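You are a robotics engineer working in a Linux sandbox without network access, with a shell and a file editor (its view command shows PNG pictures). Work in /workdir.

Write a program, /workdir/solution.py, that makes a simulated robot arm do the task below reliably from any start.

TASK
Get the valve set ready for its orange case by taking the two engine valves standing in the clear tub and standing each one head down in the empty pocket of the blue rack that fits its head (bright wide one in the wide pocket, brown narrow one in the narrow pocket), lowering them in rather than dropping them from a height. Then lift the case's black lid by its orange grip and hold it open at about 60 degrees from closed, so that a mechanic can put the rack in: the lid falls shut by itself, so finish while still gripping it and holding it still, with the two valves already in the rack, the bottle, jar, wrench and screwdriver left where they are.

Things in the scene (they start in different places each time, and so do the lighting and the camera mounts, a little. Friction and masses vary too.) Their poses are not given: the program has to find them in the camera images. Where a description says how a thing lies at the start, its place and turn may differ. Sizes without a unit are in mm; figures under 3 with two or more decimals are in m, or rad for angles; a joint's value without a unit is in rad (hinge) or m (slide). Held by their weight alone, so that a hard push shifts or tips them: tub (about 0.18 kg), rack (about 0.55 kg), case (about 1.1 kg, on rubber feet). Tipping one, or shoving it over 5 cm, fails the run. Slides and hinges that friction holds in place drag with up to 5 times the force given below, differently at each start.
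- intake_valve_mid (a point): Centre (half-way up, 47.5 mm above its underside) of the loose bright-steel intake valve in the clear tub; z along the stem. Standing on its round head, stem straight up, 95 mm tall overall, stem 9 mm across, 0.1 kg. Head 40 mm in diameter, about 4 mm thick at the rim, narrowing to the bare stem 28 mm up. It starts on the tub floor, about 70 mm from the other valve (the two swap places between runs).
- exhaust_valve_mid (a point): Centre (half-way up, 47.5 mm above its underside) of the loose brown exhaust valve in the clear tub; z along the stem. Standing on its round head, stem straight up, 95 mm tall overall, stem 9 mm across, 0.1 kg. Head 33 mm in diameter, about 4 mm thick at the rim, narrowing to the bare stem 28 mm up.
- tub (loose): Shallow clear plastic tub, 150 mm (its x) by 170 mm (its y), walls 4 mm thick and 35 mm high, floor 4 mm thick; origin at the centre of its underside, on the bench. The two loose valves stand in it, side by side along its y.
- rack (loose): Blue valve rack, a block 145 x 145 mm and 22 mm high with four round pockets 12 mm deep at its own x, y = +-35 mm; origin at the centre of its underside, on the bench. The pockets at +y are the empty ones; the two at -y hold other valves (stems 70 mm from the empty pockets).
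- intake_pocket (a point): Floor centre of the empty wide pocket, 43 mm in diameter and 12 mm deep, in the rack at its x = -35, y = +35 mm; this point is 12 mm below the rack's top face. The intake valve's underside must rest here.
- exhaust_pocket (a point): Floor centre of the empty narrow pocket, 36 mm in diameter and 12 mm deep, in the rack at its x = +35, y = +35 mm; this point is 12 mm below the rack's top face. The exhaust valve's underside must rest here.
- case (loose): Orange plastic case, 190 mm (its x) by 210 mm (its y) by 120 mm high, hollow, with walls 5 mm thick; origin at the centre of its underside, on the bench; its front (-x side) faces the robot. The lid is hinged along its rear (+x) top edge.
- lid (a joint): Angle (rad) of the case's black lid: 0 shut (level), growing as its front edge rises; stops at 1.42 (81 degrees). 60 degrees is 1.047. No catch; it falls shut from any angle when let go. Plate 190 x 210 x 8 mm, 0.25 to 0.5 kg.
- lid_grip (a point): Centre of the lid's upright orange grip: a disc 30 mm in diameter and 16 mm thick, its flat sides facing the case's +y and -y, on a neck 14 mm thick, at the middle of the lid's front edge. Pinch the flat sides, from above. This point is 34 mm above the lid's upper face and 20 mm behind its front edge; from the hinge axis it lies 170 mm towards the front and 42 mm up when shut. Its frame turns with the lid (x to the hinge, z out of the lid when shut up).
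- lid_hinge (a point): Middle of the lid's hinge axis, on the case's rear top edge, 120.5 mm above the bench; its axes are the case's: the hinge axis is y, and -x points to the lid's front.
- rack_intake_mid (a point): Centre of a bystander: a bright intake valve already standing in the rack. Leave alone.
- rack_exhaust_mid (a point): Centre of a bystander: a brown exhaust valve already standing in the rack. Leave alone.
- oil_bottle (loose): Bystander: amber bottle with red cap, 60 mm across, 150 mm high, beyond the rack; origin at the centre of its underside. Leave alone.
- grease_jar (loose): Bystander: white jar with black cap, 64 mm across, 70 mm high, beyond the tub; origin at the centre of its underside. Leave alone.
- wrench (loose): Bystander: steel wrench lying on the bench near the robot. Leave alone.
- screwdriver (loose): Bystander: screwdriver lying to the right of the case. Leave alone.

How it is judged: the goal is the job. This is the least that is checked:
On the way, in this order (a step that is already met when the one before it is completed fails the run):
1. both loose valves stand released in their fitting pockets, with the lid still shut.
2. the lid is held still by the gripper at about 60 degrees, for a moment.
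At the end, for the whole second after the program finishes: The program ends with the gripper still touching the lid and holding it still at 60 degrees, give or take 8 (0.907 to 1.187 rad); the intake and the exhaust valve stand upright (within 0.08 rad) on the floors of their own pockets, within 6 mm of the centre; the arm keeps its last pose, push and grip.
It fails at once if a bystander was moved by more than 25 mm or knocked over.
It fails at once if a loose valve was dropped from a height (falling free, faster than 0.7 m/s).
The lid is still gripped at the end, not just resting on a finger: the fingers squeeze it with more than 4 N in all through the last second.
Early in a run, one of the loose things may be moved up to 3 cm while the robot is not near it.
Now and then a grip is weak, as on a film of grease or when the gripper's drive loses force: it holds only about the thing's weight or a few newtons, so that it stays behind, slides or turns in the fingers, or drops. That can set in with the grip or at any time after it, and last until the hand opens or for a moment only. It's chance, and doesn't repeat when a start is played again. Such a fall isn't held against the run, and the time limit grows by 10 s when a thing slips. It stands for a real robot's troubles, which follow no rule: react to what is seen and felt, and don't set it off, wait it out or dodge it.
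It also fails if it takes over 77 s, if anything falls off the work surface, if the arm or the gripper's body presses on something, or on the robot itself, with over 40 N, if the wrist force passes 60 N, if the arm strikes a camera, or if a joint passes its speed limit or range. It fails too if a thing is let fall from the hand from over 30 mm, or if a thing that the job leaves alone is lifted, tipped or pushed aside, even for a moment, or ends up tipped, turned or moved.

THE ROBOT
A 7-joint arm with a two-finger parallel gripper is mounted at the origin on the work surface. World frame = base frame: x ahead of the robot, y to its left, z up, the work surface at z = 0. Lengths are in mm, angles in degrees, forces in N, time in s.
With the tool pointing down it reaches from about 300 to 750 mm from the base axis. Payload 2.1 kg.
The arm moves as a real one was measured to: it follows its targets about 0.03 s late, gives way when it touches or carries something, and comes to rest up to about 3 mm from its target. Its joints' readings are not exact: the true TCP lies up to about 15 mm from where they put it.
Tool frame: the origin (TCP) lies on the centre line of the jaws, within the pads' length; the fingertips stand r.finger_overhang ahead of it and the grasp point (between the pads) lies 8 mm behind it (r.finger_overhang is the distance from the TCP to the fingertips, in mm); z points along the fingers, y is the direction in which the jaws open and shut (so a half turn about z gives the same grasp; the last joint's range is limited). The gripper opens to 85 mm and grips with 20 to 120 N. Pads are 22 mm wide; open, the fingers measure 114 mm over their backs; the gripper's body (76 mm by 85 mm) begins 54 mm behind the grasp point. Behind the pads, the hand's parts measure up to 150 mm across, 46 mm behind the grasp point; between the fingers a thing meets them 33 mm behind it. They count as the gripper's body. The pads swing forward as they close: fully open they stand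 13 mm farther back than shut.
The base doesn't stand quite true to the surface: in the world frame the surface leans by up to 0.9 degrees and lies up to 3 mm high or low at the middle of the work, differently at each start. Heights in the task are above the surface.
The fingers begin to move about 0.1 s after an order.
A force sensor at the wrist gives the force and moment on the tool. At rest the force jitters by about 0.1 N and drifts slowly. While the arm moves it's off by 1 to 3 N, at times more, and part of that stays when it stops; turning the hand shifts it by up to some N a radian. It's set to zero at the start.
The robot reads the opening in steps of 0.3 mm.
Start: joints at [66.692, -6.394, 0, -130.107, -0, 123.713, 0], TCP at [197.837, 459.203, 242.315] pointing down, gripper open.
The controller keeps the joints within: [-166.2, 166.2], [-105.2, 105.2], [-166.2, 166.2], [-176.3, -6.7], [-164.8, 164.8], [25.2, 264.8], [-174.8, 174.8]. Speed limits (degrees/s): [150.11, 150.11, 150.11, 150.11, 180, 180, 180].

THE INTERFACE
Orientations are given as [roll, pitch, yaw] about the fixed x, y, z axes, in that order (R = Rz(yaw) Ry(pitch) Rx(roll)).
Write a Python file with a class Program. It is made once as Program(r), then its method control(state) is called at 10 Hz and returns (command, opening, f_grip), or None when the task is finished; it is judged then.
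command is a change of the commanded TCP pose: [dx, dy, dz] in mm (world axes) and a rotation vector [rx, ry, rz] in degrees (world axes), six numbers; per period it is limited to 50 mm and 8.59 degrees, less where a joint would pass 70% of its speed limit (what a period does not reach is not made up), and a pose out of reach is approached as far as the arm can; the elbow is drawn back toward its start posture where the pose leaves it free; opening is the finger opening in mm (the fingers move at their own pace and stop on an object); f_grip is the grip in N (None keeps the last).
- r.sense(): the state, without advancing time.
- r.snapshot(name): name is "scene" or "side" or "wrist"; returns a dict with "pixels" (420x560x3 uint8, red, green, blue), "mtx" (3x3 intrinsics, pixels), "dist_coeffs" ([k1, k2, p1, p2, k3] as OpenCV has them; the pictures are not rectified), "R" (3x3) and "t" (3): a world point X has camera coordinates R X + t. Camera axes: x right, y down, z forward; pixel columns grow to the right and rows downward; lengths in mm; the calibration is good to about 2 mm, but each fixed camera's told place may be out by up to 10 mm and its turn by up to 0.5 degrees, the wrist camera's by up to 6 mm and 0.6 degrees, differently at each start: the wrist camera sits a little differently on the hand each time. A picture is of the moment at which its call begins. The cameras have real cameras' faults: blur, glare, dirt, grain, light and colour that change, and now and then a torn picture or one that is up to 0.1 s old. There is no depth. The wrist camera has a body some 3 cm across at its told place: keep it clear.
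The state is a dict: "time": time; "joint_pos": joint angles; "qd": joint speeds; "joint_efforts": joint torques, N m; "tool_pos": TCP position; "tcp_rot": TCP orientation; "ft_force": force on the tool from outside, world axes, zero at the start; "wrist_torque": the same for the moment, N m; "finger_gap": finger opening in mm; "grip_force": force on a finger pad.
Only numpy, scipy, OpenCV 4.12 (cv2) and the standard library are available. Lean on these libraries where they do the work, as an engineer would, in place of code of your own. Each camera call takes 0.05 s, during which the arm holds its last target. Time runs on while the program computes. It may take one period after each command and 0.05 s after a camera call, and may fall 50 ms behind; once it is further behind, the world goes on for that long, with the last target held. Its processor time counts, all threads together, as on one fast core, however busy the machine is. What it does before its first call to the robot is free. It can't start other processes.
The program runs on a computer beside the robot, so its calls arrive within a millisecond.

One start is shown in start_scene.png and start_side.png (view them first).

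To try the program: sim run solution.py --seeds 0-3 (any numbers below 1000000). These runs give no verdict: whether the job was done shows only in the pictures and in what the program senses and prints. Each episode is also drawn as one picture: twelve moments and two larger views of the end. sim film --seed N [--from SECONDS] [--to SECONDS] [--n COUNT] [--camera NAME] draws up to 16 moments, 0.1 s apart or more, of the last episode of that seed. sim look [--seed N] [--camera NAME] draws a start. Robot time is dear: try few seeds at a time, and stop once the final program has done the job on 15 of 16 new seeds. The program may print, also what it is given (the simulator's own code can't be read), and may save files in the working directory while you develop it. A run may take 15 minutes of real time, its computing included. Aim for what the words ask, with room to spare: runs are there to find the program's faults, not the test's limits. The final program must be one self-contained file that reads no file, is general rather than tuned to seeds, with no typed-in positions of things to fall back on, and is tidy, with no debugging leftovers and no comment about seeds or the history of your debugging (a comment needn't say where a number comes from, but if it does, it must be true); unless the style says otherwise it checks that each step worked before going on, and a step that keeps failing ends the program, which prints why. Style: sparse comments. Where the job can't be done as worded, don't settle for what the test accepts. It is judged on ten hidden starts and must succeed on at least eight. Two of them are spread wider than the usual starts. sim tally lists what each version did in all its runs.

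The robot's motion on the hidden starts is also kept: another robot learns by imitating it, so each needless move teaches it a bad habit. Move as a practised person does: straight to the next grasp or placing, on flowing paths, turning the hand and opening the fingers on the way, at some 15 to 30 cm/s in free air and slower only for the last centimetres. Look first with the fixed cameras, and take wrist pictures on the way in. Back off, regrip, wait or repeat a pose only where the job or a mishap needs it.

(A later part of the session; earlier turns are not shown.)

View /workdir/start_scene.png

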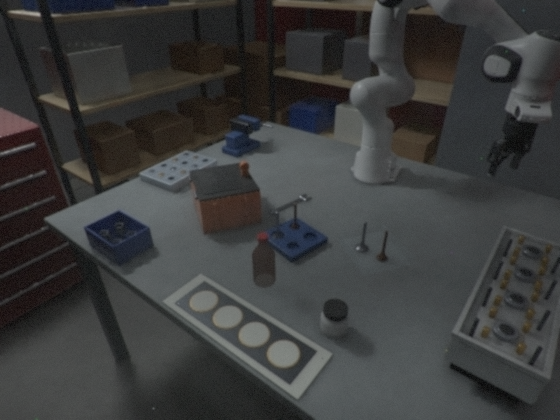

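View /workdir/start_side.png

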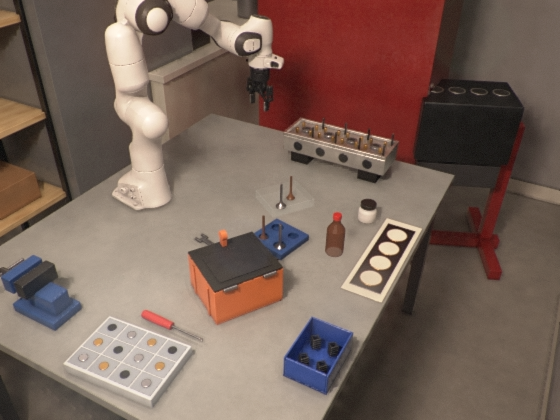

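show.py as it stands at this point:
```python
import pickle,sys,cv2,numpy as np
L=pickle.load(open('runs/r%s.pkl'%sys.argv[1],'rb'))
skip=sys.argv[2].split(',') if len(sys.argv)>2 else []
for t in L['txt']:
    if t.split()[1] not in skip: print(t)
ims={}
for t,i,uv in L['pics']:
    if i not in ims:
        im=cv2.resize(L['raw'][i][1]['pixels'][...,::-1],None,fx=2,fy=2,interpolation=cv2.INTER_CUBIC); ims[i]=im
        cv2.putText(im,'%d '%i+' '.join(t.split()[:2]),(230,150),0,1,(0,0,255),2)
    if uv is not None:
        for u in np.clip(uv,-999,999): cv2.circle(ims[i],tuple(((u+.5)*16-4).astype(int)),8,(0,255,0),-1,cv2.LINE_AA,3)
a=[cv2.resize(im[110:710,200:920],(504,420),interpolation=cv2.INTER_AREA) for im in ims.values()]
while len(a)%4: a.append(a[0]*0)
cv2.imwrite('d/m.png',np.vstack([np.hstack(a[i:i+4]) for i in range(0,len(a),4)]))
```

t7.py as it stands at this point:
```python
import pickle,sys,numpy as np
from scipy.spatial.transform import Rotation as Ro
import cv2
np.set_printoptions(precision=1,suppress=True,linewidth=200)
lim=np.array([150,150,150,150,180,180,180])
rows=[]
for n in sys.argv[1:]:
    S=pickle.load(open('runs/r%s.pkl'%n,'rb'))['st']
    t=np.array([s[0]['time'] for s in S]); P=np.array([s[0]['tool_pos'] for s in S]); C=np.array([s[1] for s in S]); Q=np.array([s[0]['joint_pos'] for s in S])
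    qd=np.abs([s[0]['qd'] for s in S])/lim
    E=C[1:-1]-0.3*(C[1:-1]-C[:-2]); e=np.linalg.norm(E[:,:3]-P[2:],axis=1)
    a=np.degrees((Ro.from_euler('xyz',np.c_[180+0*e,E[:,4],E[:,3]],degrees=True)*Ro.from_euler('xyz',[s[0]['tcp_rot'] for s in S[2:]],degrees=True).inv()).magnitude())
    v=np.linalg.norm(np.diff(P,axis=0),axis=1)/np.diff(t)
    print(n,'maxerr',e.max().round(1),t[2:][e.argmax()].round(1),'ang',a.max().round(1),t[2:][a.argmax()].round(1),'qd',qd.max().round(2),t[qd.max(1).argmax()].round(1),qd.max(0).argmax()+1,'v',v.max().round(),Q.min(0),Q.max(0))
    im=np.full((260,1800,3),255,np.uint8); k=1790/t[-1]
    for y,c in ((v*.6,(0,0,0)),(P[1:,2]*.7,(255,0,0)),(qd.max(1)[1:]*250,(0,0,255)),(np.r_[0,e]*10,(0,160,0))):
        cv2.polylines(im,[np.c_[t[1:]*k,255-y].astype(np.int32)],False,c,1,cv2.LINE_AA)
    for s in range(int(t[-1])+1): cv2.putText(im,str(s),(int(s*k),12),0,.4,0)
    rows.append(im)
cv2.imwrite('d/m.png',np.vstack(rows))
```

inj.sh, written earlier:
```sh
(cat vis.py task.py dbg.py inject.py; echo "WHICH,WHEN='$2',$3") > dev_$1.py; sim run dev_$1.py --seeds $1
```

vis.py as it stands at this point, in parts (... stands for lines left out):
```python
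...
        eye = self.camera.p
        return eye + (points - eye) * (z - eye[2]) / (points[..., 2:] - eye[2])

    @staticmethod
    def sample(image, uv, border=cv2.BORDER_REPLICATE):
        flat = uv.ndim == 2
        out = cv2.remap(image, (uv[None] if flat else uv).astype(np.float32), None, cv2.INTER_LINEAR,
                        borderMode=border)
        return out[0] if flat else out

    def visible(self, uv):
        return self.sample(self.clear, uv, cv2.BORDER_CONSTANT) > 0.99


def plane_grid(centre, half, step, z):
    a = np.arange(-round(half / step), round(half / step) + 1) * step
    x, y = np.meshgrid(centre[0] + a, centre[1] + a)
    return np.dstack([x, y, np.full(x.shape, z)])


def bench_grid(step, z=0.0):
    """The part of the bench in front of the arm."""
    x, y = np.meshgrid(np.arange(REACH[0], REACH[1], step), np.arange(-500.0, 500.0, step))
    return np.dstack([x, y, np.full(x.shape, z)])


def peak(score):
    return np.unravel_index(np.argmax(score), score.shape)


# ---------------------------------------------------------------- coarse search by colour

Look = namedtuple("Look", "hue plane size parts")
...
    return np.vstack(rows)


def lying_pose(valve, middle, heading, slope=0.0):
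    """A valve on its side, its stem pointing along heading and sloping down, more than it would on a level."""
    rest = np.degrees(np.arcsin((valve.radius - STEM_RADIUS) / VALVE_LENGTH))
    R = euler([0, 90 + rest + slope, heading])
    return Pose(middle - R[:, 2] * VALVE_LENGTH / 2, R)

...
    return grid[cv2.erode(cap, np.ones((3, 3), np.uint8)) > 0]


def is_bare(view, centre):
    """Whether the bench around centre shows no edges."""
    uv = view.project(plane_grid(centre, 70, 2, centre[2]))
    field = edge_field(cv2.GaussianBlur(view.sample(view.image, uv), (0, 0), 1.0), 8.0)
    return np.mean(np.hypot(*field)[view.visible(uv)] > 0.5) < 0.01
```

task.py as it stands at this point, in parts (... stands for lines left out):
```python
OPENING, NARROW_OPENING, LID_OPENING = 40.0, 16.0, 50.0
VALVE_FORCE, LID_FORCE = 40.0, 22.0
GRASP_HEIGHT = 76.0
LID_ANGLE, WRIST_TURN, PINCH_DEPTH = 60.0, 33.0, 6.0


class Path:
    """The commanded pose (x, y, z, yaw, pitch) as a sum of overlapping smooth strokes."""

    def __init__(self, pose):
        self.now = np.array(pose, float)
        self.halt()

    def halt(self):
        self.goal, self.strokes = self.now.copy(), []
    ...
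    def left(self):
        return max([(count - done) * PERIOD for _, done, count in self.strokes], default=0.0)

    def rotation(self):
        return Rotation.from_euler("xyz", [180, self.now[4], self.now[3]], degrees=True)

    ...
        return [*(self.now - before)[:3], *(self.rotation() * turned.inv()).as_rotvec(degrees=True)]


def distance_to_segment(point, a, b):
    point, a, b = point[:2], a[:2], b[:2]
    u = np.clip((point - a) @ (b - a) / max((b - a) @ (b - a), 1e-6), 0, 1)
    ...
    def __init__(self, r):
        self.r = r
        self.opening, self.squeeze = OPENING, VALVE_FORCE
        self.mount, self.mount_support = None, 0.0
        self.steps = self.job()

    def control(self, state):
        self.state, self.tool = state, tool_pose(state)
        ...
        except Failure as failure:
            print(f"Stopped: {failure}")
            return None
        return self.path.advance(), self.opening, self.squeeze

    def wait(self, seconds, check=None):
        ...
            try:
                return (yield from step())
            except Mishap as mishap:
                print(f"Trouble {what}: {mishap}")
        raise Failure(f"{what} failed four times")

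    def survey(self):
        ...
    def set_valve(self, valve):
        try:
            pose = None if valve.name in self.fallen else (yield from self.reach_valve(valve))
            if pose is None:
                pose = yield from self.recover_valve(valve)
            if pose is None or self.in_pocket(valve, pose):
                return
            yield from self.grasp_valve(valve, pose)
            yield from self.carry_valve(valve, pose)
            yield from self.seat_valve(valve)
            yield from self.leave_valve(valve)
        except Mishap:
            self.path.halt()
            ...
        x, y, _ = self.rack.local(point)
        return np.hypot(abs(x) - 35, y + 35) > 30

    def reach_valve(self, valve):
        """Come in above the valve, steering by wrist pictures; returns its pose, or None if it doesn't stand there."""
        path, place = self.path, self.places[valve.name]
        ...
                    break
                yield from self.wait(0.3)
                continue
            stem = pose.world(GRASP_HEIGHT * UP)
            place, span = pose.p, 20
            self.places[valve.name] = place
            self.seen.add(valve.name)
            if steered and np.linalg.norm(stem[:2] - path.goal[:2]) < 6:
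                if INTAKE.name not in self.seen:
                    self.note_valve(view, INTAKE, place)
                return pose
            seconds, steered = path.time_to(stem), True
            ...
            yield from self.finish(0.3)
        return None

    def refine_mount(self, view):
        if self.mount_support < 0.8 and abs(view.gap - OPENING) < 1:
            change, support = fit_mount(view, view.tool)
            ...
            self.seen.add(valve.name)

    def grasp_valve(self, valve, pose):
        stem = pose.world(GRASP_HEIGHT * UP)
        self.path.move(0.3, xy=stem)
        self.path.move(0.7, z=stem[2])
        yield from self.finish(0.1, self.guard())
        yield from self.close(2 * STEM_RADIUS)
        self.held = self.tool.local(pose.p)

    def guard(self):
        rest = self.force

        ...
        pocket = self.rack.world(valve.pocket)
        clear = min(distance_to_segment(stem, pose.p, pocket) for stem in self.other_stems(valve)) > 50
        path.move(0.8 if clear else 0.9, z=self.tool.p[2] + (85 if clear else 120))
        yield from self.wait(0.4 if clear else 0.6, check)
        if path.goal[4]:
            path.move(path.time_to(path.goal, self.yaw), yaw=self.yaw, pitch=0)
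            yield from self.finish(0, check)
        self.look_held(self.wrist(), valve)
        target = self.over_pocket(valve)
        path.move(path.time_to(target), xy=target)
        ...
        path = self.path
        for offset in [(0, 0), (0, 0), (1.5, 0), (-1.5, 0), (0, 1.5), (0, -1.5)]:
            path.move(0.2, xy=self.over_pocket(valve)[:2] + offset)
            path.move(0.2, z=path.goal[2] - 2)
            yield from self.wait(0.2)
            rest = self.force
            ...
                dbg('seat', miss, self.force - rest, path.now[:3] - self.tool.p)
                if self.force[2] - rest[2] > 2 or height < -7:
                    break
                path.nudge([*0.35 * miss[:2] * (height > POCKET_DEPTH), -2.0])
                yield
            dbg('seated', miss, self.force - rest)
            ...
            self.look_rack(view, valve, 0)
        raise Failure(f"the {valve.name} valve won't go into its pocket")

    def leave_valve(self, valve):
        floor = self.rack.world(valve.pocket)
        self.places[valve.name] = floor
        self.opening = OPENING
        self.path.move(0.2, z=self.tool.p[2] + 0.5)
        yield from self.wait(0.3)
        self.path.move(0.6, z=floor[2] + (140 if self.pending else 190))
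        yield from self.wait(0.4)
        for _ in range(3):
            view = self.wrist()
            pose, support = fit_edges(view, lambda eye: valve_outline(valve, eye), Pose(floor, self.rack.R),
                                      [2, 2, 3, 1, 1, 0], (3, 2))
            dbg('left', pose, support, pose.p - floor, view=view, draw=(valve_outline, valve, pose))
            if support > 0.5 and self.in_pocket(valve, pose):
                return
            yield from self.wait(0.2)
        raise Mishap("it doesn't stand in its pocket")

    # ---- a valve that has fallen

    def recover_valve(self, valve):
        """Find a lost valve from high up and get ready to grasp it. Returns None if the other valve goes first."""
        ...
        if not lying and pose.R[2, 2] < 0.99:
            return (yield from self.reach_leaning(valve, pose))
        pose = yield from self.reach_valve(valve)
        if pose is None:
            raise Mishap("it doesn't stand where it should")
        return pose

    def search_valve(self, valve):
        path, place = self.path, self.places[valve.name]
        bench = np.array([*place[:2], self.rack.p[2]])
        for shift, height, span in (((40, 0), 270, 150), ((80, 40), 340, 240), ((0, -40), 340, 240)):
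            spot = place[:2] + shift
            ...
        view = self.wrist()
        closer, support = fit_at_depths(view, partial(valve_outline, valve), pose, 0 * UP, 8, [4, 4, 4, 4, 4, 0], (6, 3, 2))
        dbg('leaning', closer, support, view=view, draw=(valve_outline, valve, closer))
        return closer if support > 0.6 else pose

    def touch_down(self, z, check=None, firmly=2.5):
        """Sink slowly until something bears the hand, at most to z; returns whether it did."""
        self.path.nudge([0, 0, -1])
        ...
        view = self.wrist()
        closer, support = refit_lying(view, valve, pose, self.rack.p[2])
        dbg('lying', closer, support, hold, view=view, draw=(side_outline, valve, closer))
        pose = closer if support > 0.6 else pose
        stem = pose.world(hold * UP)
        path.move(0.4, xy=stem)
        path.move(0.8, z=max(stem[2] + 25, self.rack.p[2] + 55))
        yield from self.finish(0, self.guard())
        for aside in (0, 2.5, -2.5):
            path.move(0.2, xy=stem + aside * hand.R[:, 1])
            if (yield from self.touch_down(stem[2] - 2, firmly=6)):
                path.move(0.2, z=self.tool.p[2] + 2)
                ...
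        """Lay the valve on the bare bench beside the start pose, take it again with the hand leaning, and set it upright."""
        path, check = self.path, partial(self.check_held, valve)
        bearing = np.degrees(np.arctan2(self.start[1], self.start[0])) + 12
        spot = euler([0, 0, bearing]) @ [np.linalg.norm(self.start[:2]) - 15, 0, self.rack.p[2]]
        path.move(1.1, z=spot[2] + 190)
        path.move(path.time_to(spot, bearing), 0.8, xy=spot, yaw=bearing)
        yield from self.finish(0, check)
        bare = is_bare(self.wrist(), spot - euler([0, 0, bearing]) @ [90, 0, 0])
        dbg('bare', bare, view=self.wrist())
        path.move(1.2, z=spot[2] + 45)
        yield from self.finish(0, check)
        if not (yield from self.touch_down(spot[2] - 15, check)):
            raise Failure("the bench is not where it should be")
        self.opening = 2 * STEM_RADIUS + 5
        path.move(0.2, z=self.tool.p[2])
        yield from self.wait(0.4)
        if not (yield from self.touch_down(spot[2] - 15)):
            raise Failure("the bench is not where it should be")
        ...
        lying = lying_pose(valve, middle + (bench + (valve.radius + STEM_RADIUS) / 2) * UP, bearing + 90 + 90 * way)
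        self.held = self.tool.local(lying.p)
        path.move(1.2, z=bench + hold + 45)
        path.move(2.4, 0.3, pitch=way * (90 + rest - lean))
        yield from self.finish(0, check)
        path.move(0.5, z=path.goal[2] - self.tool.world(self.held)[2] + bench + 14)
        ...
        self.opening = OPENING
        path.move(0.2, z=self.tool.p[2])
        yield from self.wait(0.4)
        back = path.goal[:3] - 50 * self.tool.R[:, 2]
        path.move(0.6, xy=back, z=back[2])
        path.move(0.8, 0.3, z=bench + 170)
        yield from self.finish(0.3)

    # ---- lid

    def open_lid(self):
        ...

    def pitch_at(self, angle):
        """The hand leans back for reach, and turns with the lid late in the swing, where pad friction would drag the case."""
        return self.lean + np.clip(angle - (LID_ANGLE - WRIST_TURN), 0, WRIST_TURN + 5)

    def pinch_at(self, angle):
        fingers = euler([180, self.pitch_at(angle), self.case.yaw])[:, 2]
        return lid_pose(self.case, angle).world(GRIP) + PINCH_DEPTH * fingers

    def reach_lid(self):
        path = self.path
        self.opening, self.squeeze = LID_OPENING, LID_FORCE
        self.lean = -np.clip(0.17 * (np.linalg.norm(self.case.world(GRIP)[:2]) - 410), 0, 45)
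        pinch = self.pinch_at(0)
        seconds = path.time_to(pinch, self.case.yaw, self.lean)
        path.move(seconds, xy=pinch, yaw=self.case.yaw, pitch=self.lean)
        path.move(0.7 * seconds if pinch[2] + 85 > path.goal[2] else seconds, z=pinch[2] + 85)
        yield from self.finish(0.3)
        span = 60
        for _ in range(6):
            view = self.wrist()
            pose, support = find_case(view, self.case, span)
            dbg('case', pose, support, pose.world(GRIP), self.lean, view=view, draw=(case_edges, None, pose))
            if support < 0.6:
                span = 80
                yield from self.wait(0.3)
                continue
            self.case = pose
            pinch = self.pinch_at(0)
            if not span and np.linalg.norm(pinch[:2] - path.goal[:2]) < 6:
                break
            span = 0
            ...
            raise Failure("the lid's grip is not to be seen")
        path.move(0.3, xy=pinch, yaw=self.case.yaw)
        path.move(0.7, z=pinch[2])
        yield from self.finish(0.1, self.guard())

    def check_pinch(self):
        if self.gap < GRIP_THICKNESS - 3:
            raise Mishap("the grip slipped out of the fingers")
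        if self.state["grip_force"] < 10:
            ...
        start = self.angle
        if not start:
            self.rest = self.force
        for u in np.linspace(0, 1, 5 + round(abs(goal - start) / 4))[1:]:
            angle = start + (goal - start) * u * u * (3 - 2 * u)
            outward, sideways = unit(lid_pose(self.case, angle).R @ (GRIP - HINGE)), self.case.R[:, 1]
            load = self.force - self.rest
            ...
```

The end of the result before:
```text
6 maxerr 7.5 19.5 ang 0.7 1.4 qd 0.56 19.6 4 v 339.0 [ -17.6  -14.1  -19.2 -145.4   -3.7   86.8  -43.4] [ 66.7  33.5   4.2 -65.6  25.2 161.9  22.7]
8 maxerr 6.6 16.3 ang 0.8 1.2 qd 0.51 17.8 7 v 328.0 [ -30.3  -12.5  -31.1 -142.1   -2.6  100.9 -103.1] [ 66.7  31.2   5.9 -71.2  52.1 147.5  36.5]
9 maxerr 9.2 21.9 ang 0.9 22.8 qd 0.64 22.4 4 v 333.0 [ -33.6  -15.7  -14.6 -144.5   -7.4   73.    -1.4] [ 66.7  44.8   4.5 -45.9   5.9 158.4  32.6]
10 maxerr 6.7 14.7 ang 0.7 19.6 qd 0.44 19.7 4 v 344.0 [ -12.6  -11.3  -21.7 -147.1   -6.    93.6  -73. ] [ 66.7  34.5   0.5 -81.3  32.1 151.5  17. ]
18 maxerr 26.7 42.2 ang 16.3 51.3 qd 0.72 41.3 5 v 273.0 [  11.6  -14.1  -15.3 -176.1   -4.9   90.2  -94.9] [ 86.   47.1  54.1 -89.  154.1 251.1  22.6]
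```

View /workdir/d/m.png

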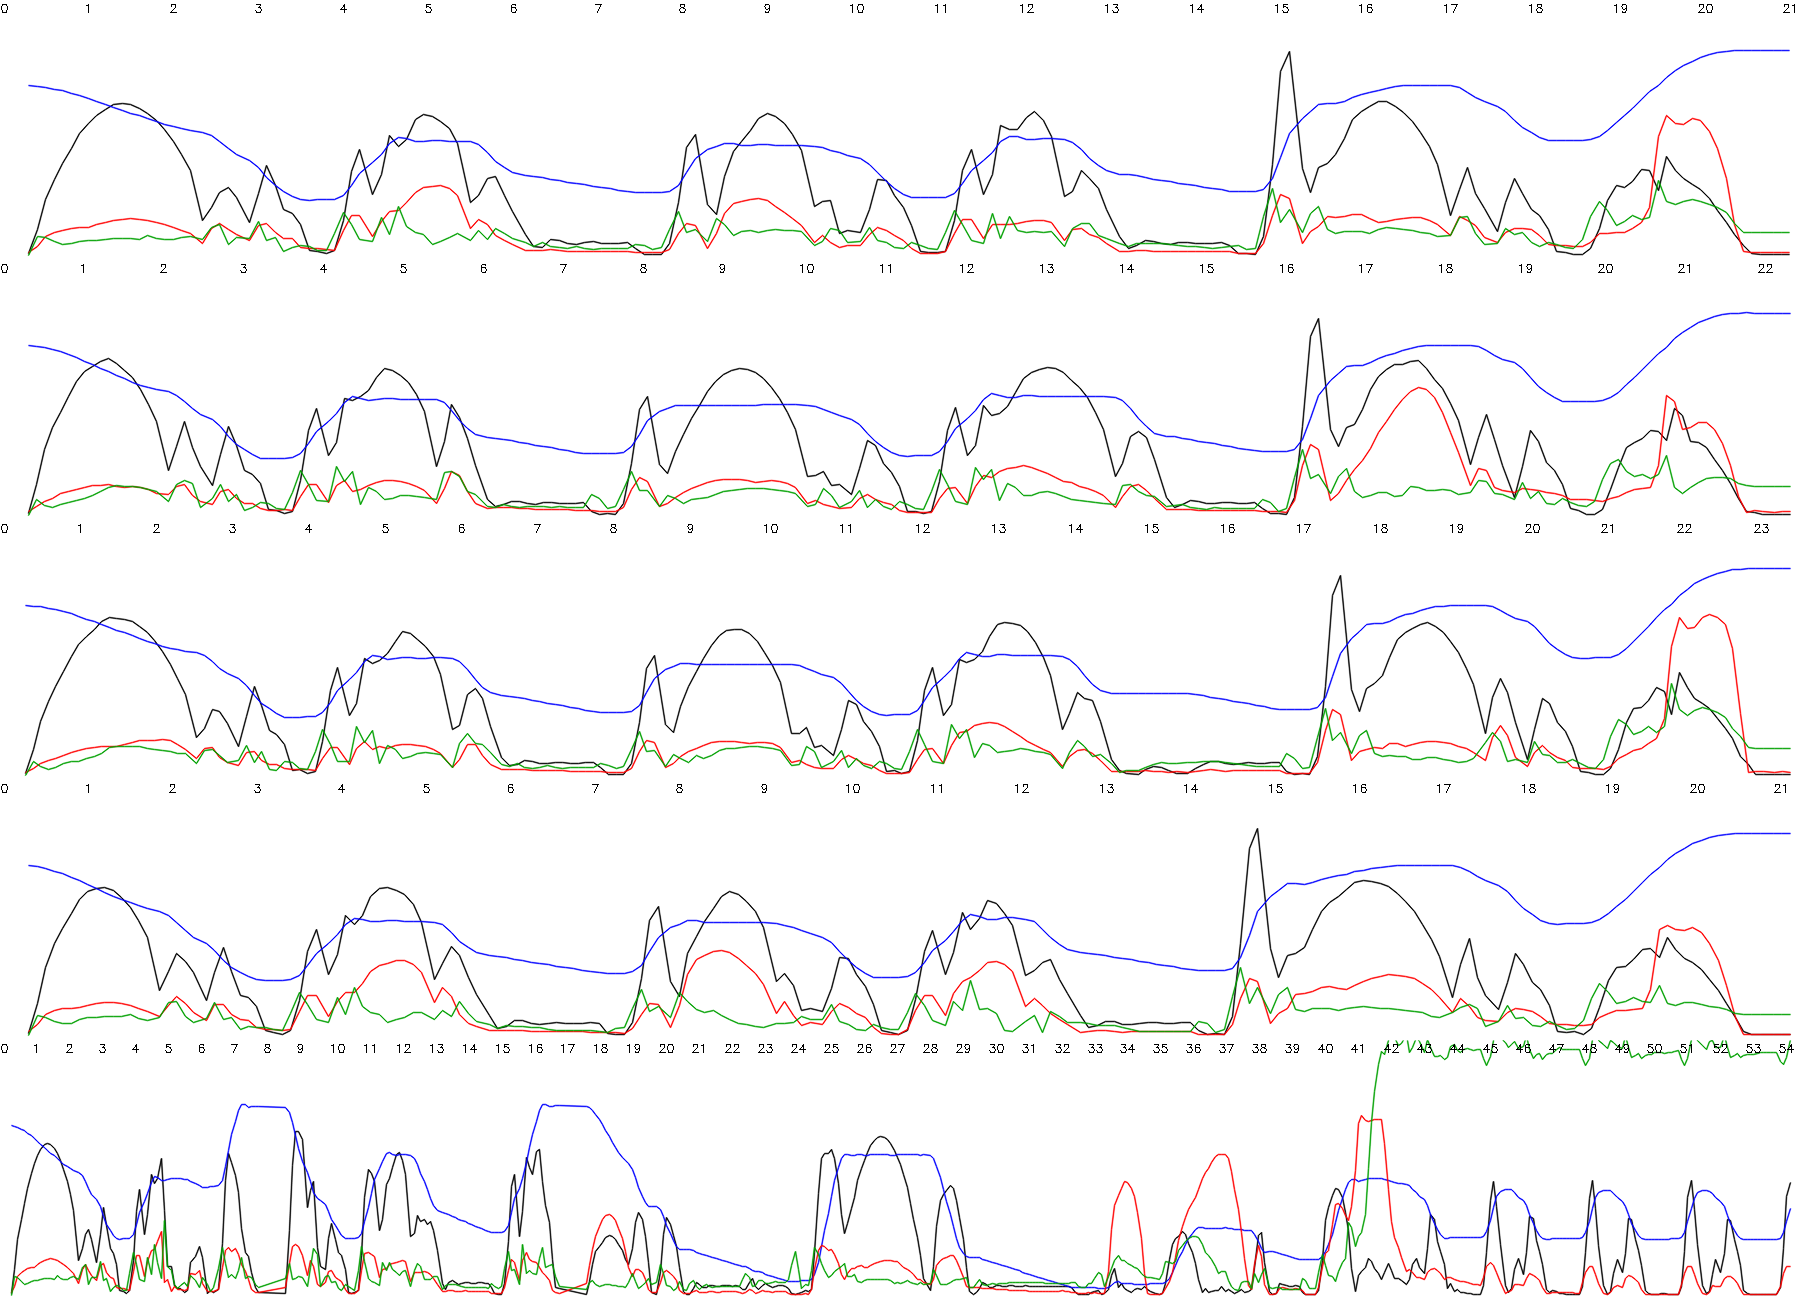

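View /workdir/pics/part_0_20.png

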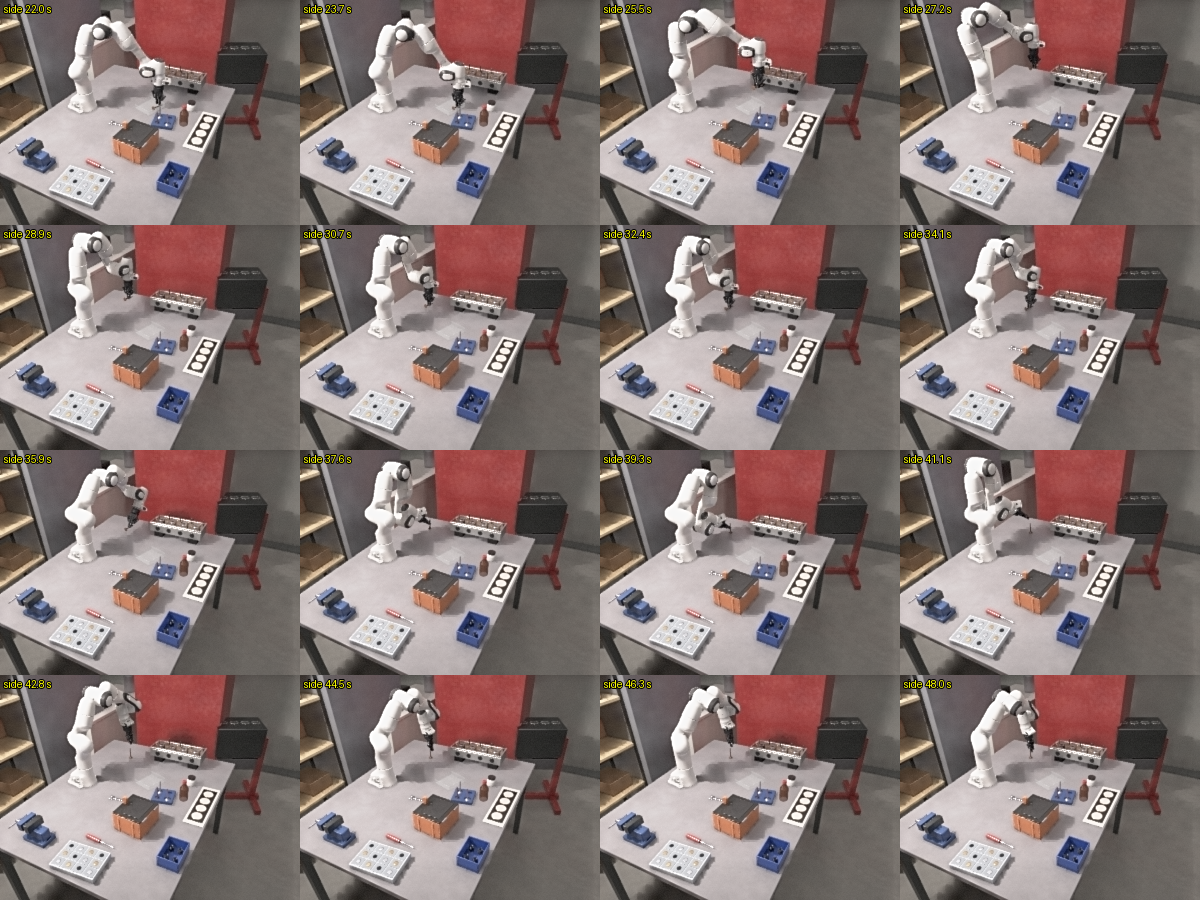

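```bash
cd /workdir; python3 - <<'E'
s=open('vis.py').read()
s=s[:s.index("\n\ndef is_bare")]
s=s.replace('''    rest = np.degrees(np.arcsin((valve.radius - STEM_RADIUS) / VALVE_LENGTH))
    R = euler([0, 90 + rest + slope, heading])''','''    R = euler([0, 90 + resting_slope(valve) + slope, heading])''').replace('''def lying_pose(valve, middle, heading, slope=0.0):
    """A valve on its side, its stem pointing along heading and sloping down, more than it would on a level."""''','''def resting_slope(valve):
    return np.degrees(np.arcsin((valve.radius - STEM_RADIUS) / VALVE_LENGTH))


def lying_pose(valve, middle, heading, slope=0.0):
    """A valve on its side with its stem along heading; slope is added to the one it has on a level surface."""''')
open('vis.py','w').write(s)

s=open('task.py').read()
def rep(a,b,new):
    global s
    i=s.index(a); j=s.index(b,i); s=s[:i]+new+s[j:]
def sub(a,b):
    global s
    assert a in s,a
    s=s.replace(a,b)
sub("60.0, 33.0, 6.0","60.0, 30.0, 6.0\nJOINT_SPEEDS = np.array([150, 150, 150, 150, 180, 180, 180])")
sub('''        self.now = np.array(pose, float)
        self.halt()''','''        self.now = np.array(pose, float)
        self.last, self.behind = self.now, False
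        self.halt()''')
rep("    def rotation(self)","def distance_to",'''    @staticmethod
    def rotation(pose):
        return Rotation.from_euler("xyz", [180, pose[4], pose[3]], degrees=True)

    def shortfall(self, state):
        """A share of the motion that the controller cut off at its speed limit, to be made up."""
        due = self.now - 0.3 * (self.now - self.last)
        shift = due[:3] - state["tool_pos"]
        turn = (self.rotation(due) * Rotation.from_matrix(tool_pose(state).R).inv()).as_rotvec(degrees=True)
        error = max(np.linalg.norm(shift) / 12, np.linalg.norm(turn) / 3)
        capped = np.any(np.abs(state["qd"]) > 0.68 * JOINT_SPEEDS)
        self.behind = capped or error > (0.08 if self.behind else 1)
        if not self.behind or np.linalg.norm(state["ft_force"]) > 8:
            return np.zeros(6)
        return 0.35 * np.r_[shift, turn] / max(error / 2, 1)

    def advance(self, state):
        extra = self.shortfall(state)
        self.last, self.now = self.now, self.goal.copy()
        for stroke in self.strokes:
            stroke[1] += 1
            self.now -= stroke[0] * (1 - ease(stroke[1] / stroke[2]))
        self.strokes = [stroke for stroke in self.strokes if stroke[1] < stroke[2]]
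        turn = (self.rotation(self.now) * self.rotation(self.last).inv()).as_rotvec(degrees=True)
        return np.r_[(self.now - self.last)[:3], turn] + extra


''')
sub("class Path:",'''def ease(u):
    u = np.clip(u, 0, 1)
    return u * u * (3 - 2 * u)


class Path:''')
sub("self.path.advance()","self.path.advance(state)")
sub("(goal - start) * u * u * (3 - 2 * u)","(goal - start) * ease(u)")
rep("    def reach_valve","    def refine_mount",'''    def home_in(self, locate, clearance):
        """Steer down to a grasp by wrist pictures. locate(view, close) gives the TCP's goal and yaw, or None.

        Returns once a second picture has confirmed the goal, with the last stroke under way.
        """
        path, goal, misses = self.path, None, 0
        yield from self.finish(0.4)
        for _ in range(8):
            found = locate(self.wrist(), goal is not None)
            agreed = found and goal is not None and np.linalg.norm(found[0][:2] - goal[:2]) < 8
            if agreed:
                path.move(0.3, xy=found[0], yaw=found[1])
                path.move(max(path.left(), 0.5), z=found[0][2])
                return True
            if goal is not None:
                path.halt()
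                path.move(0.4, z=max(path.goal[2], goal[2] + clearance))
            goal = found and found[0]
            if found:
                seconds = path.time_to(goal, found[1], path.goal[4])
                path.move(seconds, xy=goal, yaw=found[1])
                path.move(1.3, seconds - 0.5, z=goal[2])
                yield from self.wait(seconds)
                continue
            misses += 1
            if misses == 3:
                break
            yield from self.wait(0.4)
        return False

    def reach_valve(self, valve):
        """Returns the valve's pose with the hand on its way down around the stem, or None if it doesn't stand there."""
        path, place, pose = self.path, self.places[valve.name], None

        def locate(view, close):
            nonlocal pose
            self.refine_mount(view)
            span = 25 if close else 60 if valve.name in self.seen and not self.troubled else 110
            pose, support = find_valve(view, valve, self.places[valve.name], span, self.not_bystander)
            dbg('valve', pose, support, view=view, draw=(valve_outline, valve, pose))
            if support < (0.7 if pose and not self.off_rack(pose.p) else 0.55):
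                return None
            self.places[valve.name] = pose.p.copy()
            self.seen.add(valve.name)
            if close and INTAKE.name not in self.seen:
                self.note_valve(view, INTAKE, pose.p)
            return pose.world(GRASP_HEIGHT * UP), self.yaw

        self.opening, self.squeeze = OPENING, VALVE_FORCE
        seconds, height = path.time_to(place, self.yaw), place[2] + (155 if valve.name in self.seen else 175)
        path.move(seconds, xy=place, yaw=self.yaw, pitch=0)
        path.move(max(seconds, abs(path.goal[2] - height) / SPEED + 0.3), z=height)
        return pose if (yield from self.home_in(locate, 60)) else None

''')
sub('''            if pose is None or self.in_pocket(valve, pose):
                return
''','''            if pose is None:
                return
            if self.in_pocket(valve, pose):
                self.path.halt()
                self.path.move(0.7, z=pose.p[2] + 160)
                yield from self.finish(0.3)
                return
''')
sub('''                print(f"Trouble {what}: {mishap}")''','''                print(f"Trouble {what}: {mishap}")
                self.troubled = True''')
sub("        self.mount, self.mount_support = None, 0.0\n","        self.mount, self.mount_support = None, 0.0\n        self.troubled = False\n")
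sub('''        stem = pose.world(GRASP_HEIGHT * UP)
        self.path.move(0.3, xy=stem)
        self.path.move(0.7, z=stem[2])
        yield from self.finish(0.1, self.guard())
        yield from self.close(2 * STEM_RADIUS)
        self.held = self.tool.local(pose.p)
''','''        yield from self.finish(0.1, self.guard())
        yield from self.close(2 * STEM_RADIUS)
        self.held = self.tool.local(pose.p)
        self.look_held(self.wrist(), valve)
''')
sub('''            yield from self.finish(0, check)
        self.look_held(self.wrist(), valve)
        target =''','''            yield from self.finish(0, check)
        target =''')
sub("yield from self.wait(0.4 if clear else 0.6, check)","yield from self.wait(0.3 if clear else 0.6, check)")
sub('''        return closer if support > 0.6 else pose

''','''        pose = closer if support > 0.6 else pose
        stem = pose.world(GRASP_HEIGHT * UP)
        path.move(0.3, xy=stem)
        path.move(0.8, z=stem[2])
        return pose

''')
sub("(height > POCKET_DEPTH), -2.0]","(height > POCKET_DEPTH), -2.4]")
sub("path.move(0.2, z=path.goal[2] - 2)","path.move(0.2, z=path.goal[2] - 3)")
rep("    def leave_valve","    # ---- a valve that",'''    def leave_valve(self, valve):
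        floor = self.rack.world(valve.pocket)
        self.places[valve.name] = floor
        self.opening = OPENING
        self.path.move(0.2, z=self.tool.p[2] + 0.5)
        yield from self.wait(0.3)
        for _ in range(3):
            view = self.wrist()
            pose, support = fit_edges(view, partial(valve_outline, valve), Pose(floor - 2 * UP, self.rack.R),
                                      [2, 2, 2, 1, 1, 0], (3, 2))
            dbg('left', pose, support, pose.p - floor, self.gap, view=view, draw=(valve_outline, valve, pose))
            if self.gap > 20 and support > 0.5 and self.in_pocket(valve, pose):
                seconds, rise = (0.7, 150) if self.pending else (1.1, 225)
                self.path.move(seconds, z=floor[2] + rise)
                yield from self.wait(0.4 * seconds)
                return
            yield from self.wait(0.2)
        raise Mishap("it doesn't stand in its pocket")

''')
sub("np.linalg.norm(self.start[:2]) - 15, 0,","525 - 25 * way, 0,")
rep("        bare = is_bare","        if not (yield",'''        path.move(1.2, z=spot[2] + 35)
        yield from self.finish(0, check)
''')
sub("        rest = np.degrees(np.arcsin((valve.radius - STEM_RADIUS) / VALVE_LENGTH))\n","")
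sub("(90 + rest - lean)","(90 + resting_slope(valve) - lean)")
rep("        back = path.goal","    # ---- lid",'''        path.move(0.9, z=bench + 160)
        path.move(1.6, 0.5, pitch=0)
        yield from self.finish(0.2)

''')
sub("return self.lean + np.clip(angle - (LID_ANGLE - WRIST_TURN), 0, WRIST_TURN + 5)","return self.lean + 6 * np.logaddexp(0, (angle - LID_ANGLE + WRIST_TURN) / 6)")
rep("    def reach_lid","    def check_pinch",'''    def reach_lid(self):
        def locate(view, close):
            pose, support = find_case(view, self.case, 0 if close else 70)
            dbg('case', pose, support, pose.world(GRIP), self.lean, view=view, draw=(case_edges, None, pose))
            if support < 0.5:
                return None
            self.case = pose
            return self.pinch_at(0), pose.yaw

        path = self.path
        self.opening, self.squeeze = LID_OPENING, LID_FORCE
        self.lean = -np.clip(0.17 * (np.linalg.norm(self.case.world(GRIP)[:2]) - 385), 0, 45)
        pinch = self.pinch_at(0)
        seconds = path.time_to(pinch, self.case.yaw, self.lean)
        path.move(seconds, xy=pinch, yaw=self.case.yaw, pitch=self.lean)
        path.move(seconds, z=pinch[2] + 88)
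        if not (yield from self.home_in(locate, 70)):
            raise Failure("the lid's grip is not to be seen")
        yield from self.finish(0.1, self.guard())

''')
sub("5 + round(abs(goal - start) / 4)","6 + round(abs(goal - start) / 3.4)")
open('task.py','w').write(s)
E
cat vis.py task.py dbg.py > dev.py; sim run dev.py --seeds 4-5 | grep -v drawn;  sh inj.sh 20 exhaust 7; for i in 19 20 21; do python3 show.py $i seat,swing,mount,mount2; cp d/m.png d/m$i.png; done; python3 t7.py 19 20 21
```

View /workdir/d/m.png

```text
seed 4: ran (23.73 s, 0.08 s of it while the program computed)
  peaks (forces smoothed over 0.04 s; joint_speed as a share of its limit): {'wrist_N': 5.98, 'joint_speed': 0.44}
  printed:
    Both valves are in the rack and the lid is held at 60 degrees.
    log 20
seed 5: ran (23.24 s, 0.09 s of it while the program computed)
  peaks (forces smoothed over 0.04 s; joint_speed as a share of its limit): {'wrist_N': 6.02, 'joint_speed': 0.37}
  printed:
    Both valves are in the rack and the lid is held at 59 degrees.
    log 19
2 run
seed 20: ran (59.75 s, 1.1 s of it while the program computed)
  peaks (forces smoothed over 0.04 s; joint_speed as a share of its limit): {'wrist_N': 7.66, 'joint_speed': 0.59}
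  printed:
    Trouble setting the exhaust valve: it slipped out of the fingers
    Trouble setting the intake valve: it slipped out of the fingers
    Both valves are in the rack and the lid is held at 60 degrees.
    log 21
seed 20 drawn, picture: /workdir/pics/film_29_20.png
1 run
0.00 survey [576.  27.   0.][ 0.  0. -5.] 0.59 [ 560. -233.    0.][ 0.  0. -1.] 0.78 [652. 268.   4.] 0.96
2.64 valve [668.8 276.8   7.2][ 0.9 -0.7 -0. ] 1.00
3.19 valve [666.4 275.6  12.6][ 0.9 -1.  -0. ] 0.99
3.19 other [624.1 341.6  14.7][ 0.9 -1.1 -0. ] 0.92
4.34 closed 7.84 38.89
4.34 held [ 0.6 -0.3 73.7] 1.00
5.79 held [ 0.7 -0.3 73.6] 1.00
5.79 rack [588.5  32.1   6.9][-0.  -0.4 -3. ] 0.89 [625.2  65.3  17.1]
6.44 held [ 0.2 -0.5 72.7] 1.00
6.44 rack [587.9  32.2   6.6][ 0.1 -0.6 -3. ] 0.94 [624.6  65.3  17. ]
7.69 seated [-0.7 -0.2  0.6] [-0.9 -0.6  6.1]
7.99 left [625.1  64.4  15.6][-0.1 -0.6 -3. ] 0.71 [ 0.6 -0.9 -1.4] 35.84
9.64 valve [625.1 341.2  14. ][ 0.9 -0.6 -0. ] 0.83
10.19 valve [624.8 342.4  15.2][ 0.9 -1.3 -0. ] 0.99
11.34 closed 7.56 39.78
11.34 held [ 0.9 -0.3 75.1] 1.00
13.09 held [ 1.  -0.4 75.2] 1.00
13.84 held [ 0.7 -0.3 74.2] 1.00
13.84 rack [587.7  33.2   6.8][ 0.1 -0.7 -3.1] 0.90 [554.5  70.1  16.5]
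14.99 seated [-0.8 -0.3 -0.2] [-0.3 -0.5  5.9]
15.29 left [555.1  70.7  16.8][ 1.  -1.1 -3.1] 0.82 [0.6 0.7 0.4] 35.84
17.24 case [ 546.4 -218.5   -0. ][ 0.9 -0.9 -3.9] 0.94 [ 468.9 -215.8  161.3] -25.93
17.79 case [ 544.4 -218.6    2.2][ 0.3 -0.5 -4.5] 0.92 [ 468.1 -213.5  164. ] -25.93
18.94 closed 15.68 25.68
21.54 end 59.12 0.83 [0. 0. 0.] [-3.2  0.4  0.5] [-4.   0.9  0.8]
21.89 end 59.12 0.83 [0. 0. 0.] [-3.2  0.4  0.5] [-4.   1.   0.8]
0.00 survey [432.  88.   0.][ 0.  0. 15.] 0.50 [ 539. -166.    0.][  0.   0. -14.] 0.73 [664. 244.   4.] 0.99
2.83 valve [683.7 251.4   5.4][-0.2 -0.4  0. ] 1.00
3.38 valve [681.5 250.6   9.2][-0.2 -0.7  0. ] 0.99
3.38 other [630.1 197.1  12.6][-0.4 -0.9  0. ] 0.92
4.53 closed 7.84 38.95
4.53 held [-0.1  0.2 73.4] 1.00
6.48 held [-0.1  0.2 72.7] 1.00
6.48 rack [456.8  95.6   8.2][-0.3 -0.2 16.6] 0.96 [480.3 139.2  18.1]
7.43 held [-2.5  0.1 72.4] 1.00
7.43 rack [455.8  96.4   8.5][-0.3 -0.3 16.7] 0.81 [479.2 140.   18.5]
8.68 seated [-0.9 -0.2  2.2] [-0.1 -0.1  2.3]
8.98 left [479.4 140.   17.9][-0.4 -0.4 16.7] 0.63 [ 0.1  0.  -0.6] 36.12
10.03 valve [630.3 197.6  12.2][-0.3 -0.5  0. ] 0.94
10.58 valve [630.  197.2  12.3][-0.2 -1.   0. ] 0.97
11.73 closed 7.56 40.59
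11.73 held [ 0.5  0.2 75.1] 0.97
13.58 held [ 0.6  0.2 75. ] 1.00
14.53 held [ 0.1  0.1 74.1] 1.00
14.53 rack [455.7  97.1   9.1][-0.3 -0.3 16.7] 0.91 [412.1 120.6  18.7]
15.68 seated [-0.8 -0.4  0.1] [-0.8  0.5  7.5]
15.98 left [412.  120.7  19. ][-0.5 -0.6 16.7] 0.67 [-0.   0.1  0.3] 35.84
17.73 case [ 579.2 -172.5    7.8][  0.1  -0.1 -11.6] 0.92 [ 505.4 -157.7  170.1] -17.70
18.28 case [ 577.9 -173.5    8.7][ -0.6  -0.7 -11.8] 0.93 [ 502.9 -156.1  170.3] -17.70
19.43 closed 15.68 25.66
22.03 end 60.00 0.87 [-1. -0. -0.] [-3.7 -0.4 -1.3] [-2.3 -0.  -0.9]
22.38 end 60.00 0.86 [-1. -0. -0.] [-3.7 -0.4 -1.3] [-2.2 -0.1 -0.8]
0.00 survey [607.  61.   0.][0. 0. 5.] 0.49 [ 563. -233.    0.][ 0.  0. -5.] 0.79 [428. 156.   4.] 0.88
2.12 valve [437.  167.1  -2.8][-0.1 -1.   0. ] 0.83
2.67 valve [434.3 167.    3.3][-0.5 -1.6  0. ] 0.97
2.67 other [443.7 233.6   8. ][-0.2 -2.1 -0. ] 0.97
3.83 closed 7.84 38.90
3.83 held [ 0.6  0.2 73.4] 1.00
5.67 valve [432.8 157.9  -9.4][ 0.6 -0.2 -0. ] 0.39
6.12 valve [442.4 165.5  13.9][ 0.8 -0.6 -0. ] 0.42
6.58 valve [434.2 156.6  -5.3][-0.7  2.  -0. ] 0.44
7.92 lying [448.6 157.2  17.4][-174.7   80.3   -6.4] 0.97
7.92 leaning [439.3 164.1  -4. ][  0.  -24.5   0. ] 0.58
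9.07 valve [444.4 231.   19.6][ 0.3 -1.1 -0. ] 0.75
9.62 valve [444.5 234.2   7.2][-0.4 -2.1  0. ] 0.86
10.78 closed 7.56 39.74
10.78 held [ 1.6  0.4 75.4] 0.88
12.03 valve [447.2 235.3   2.9][-0.2 -1.7  0. ] 0.88
12.57 valve [446.1 235.    6.1][-0.4 -1.9  0. ] 0.86
13.72 closed 7.56 40.11
13.72 held [ 1.1  0.3 74.9] 0.95
14.97 held [ 1.2  0.3 74.9] 0.88
14.97 rack [609.6  70.6   9.9][ 0.2 -0.  11.4] 0.85 [568.4  97.9  20. ]
15.62 held [ 0.8  0.2 74.2] 0.97
15.62 rack [610.1  69.6   8.2][ 0.2 -0.1 11.4] 0.83 [568.9  96.9  18.3]
16.88 seated [-0.7 -0.7  1.6] [-1.  -0.3  5.7]
17.18 left [569.   97.7  17. ][ 0.2 -1.2 11.4] 0.56 [ 0.1  0.8 -1.3] 35.84
18.82 lying [448.  159.9  36.6][-179.    80.4   -6. ] 0.74
18.82 leaning [452.8 157.1  15.7][ -4.4 -28.7   0.2] 0.61
21.00 lying [446.9 161.8  23.7][-178.1   81.3   -5.2] 0.64 50
25.45 touched [-0.1  0.4  2.4] [ 2.1 -0.8 -0.4]
25.65 closed 7.00 38.93
35.15 leant [-0.5 -1.1  0.9] 18.30
35.40 closed 6.72 38.98
38.60 upright [ 97.4 481.7  12.1] -1.45
40.35 stood [ 97.4 482.5  -6.4] -1.45
43.95 valve [ 97.1 485.3  -2.5][ 0.4 -1.5 -0. ] 0.93
44.50 valve [ 96.7 485.2  -3. ][ 0.4 -1.3 -0. ] 0.90
45.65 closed 7.56 38.90
45.65 held [-0.2  0.  75.8] 0.92
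49.40 held [-1.1  0.3 78. ] 1.00
50.05 held [-0.9  0.2 78.2] 1.00
50.05 rack [610.2  69.    7.6][-0.4 -0.5 11.1] 0.83 [637.8 110.1  17.6]
51.20 seated [-0.5 -0.3 -2.3] [-1.  -0.3  5.8]
51.50 left [637.9 110.1  15.7][-1.1 -0.8 11.1] 0.75 [ 0.1  0.  -1.9] 35.56
53.75 case [ 577.9 -252.1    7.7][-0.6 -1.8 -4.8] 0.87 [ 498.2 -243.6  167.7] -26.05
54.30 case [ 575.9 -251.5    8.7][-1.1 -1.5 -5. ] 0.94 [ 497.1 -241.6  169.1] -26.05
55.45 closed 15.68 24.70
58.05 end 60.25 0.86 [0. 0. 0.] [-2.9 -0.9 -1.5] [-1.4 -0.4 -0.8]
58.40 end 60.25 0.86 [0. 0. 0.] [-2.9 -0.9 -1.5] [-1.2 -0.5 -0.9]
19 maxerr 5.6 20.4 ang 0.6 1.8 qd 0.37 20.5 4 v 267.0 [ -16.5  -13.8  -21.9 -151.9   -1.8  103.6  -52.7] [ 66.7  41.9   3.  -81.1  36.3 169.6  27.1]
20 maxerr 5.6 20.8 ang 0.6 1.8 qd 0.44 21.1 4 v 259.0 [ -13.4  -22.9  -14.3 -150.7   -5.7   87.    -8.5] [ 66.7  43.3   0.  -70.    7.7 160.6   7.2]
21 maxerr 8.1 11.3 ang 0.8 43.6 qd 0.59 34.4 6 v 286.0 [ -17.7  -19.2  -22.4 -160.5   -4.5   69.4  -54.9] [ 80.5  54.8  15.9 -73.1  38.2 238.4  73. ]
```

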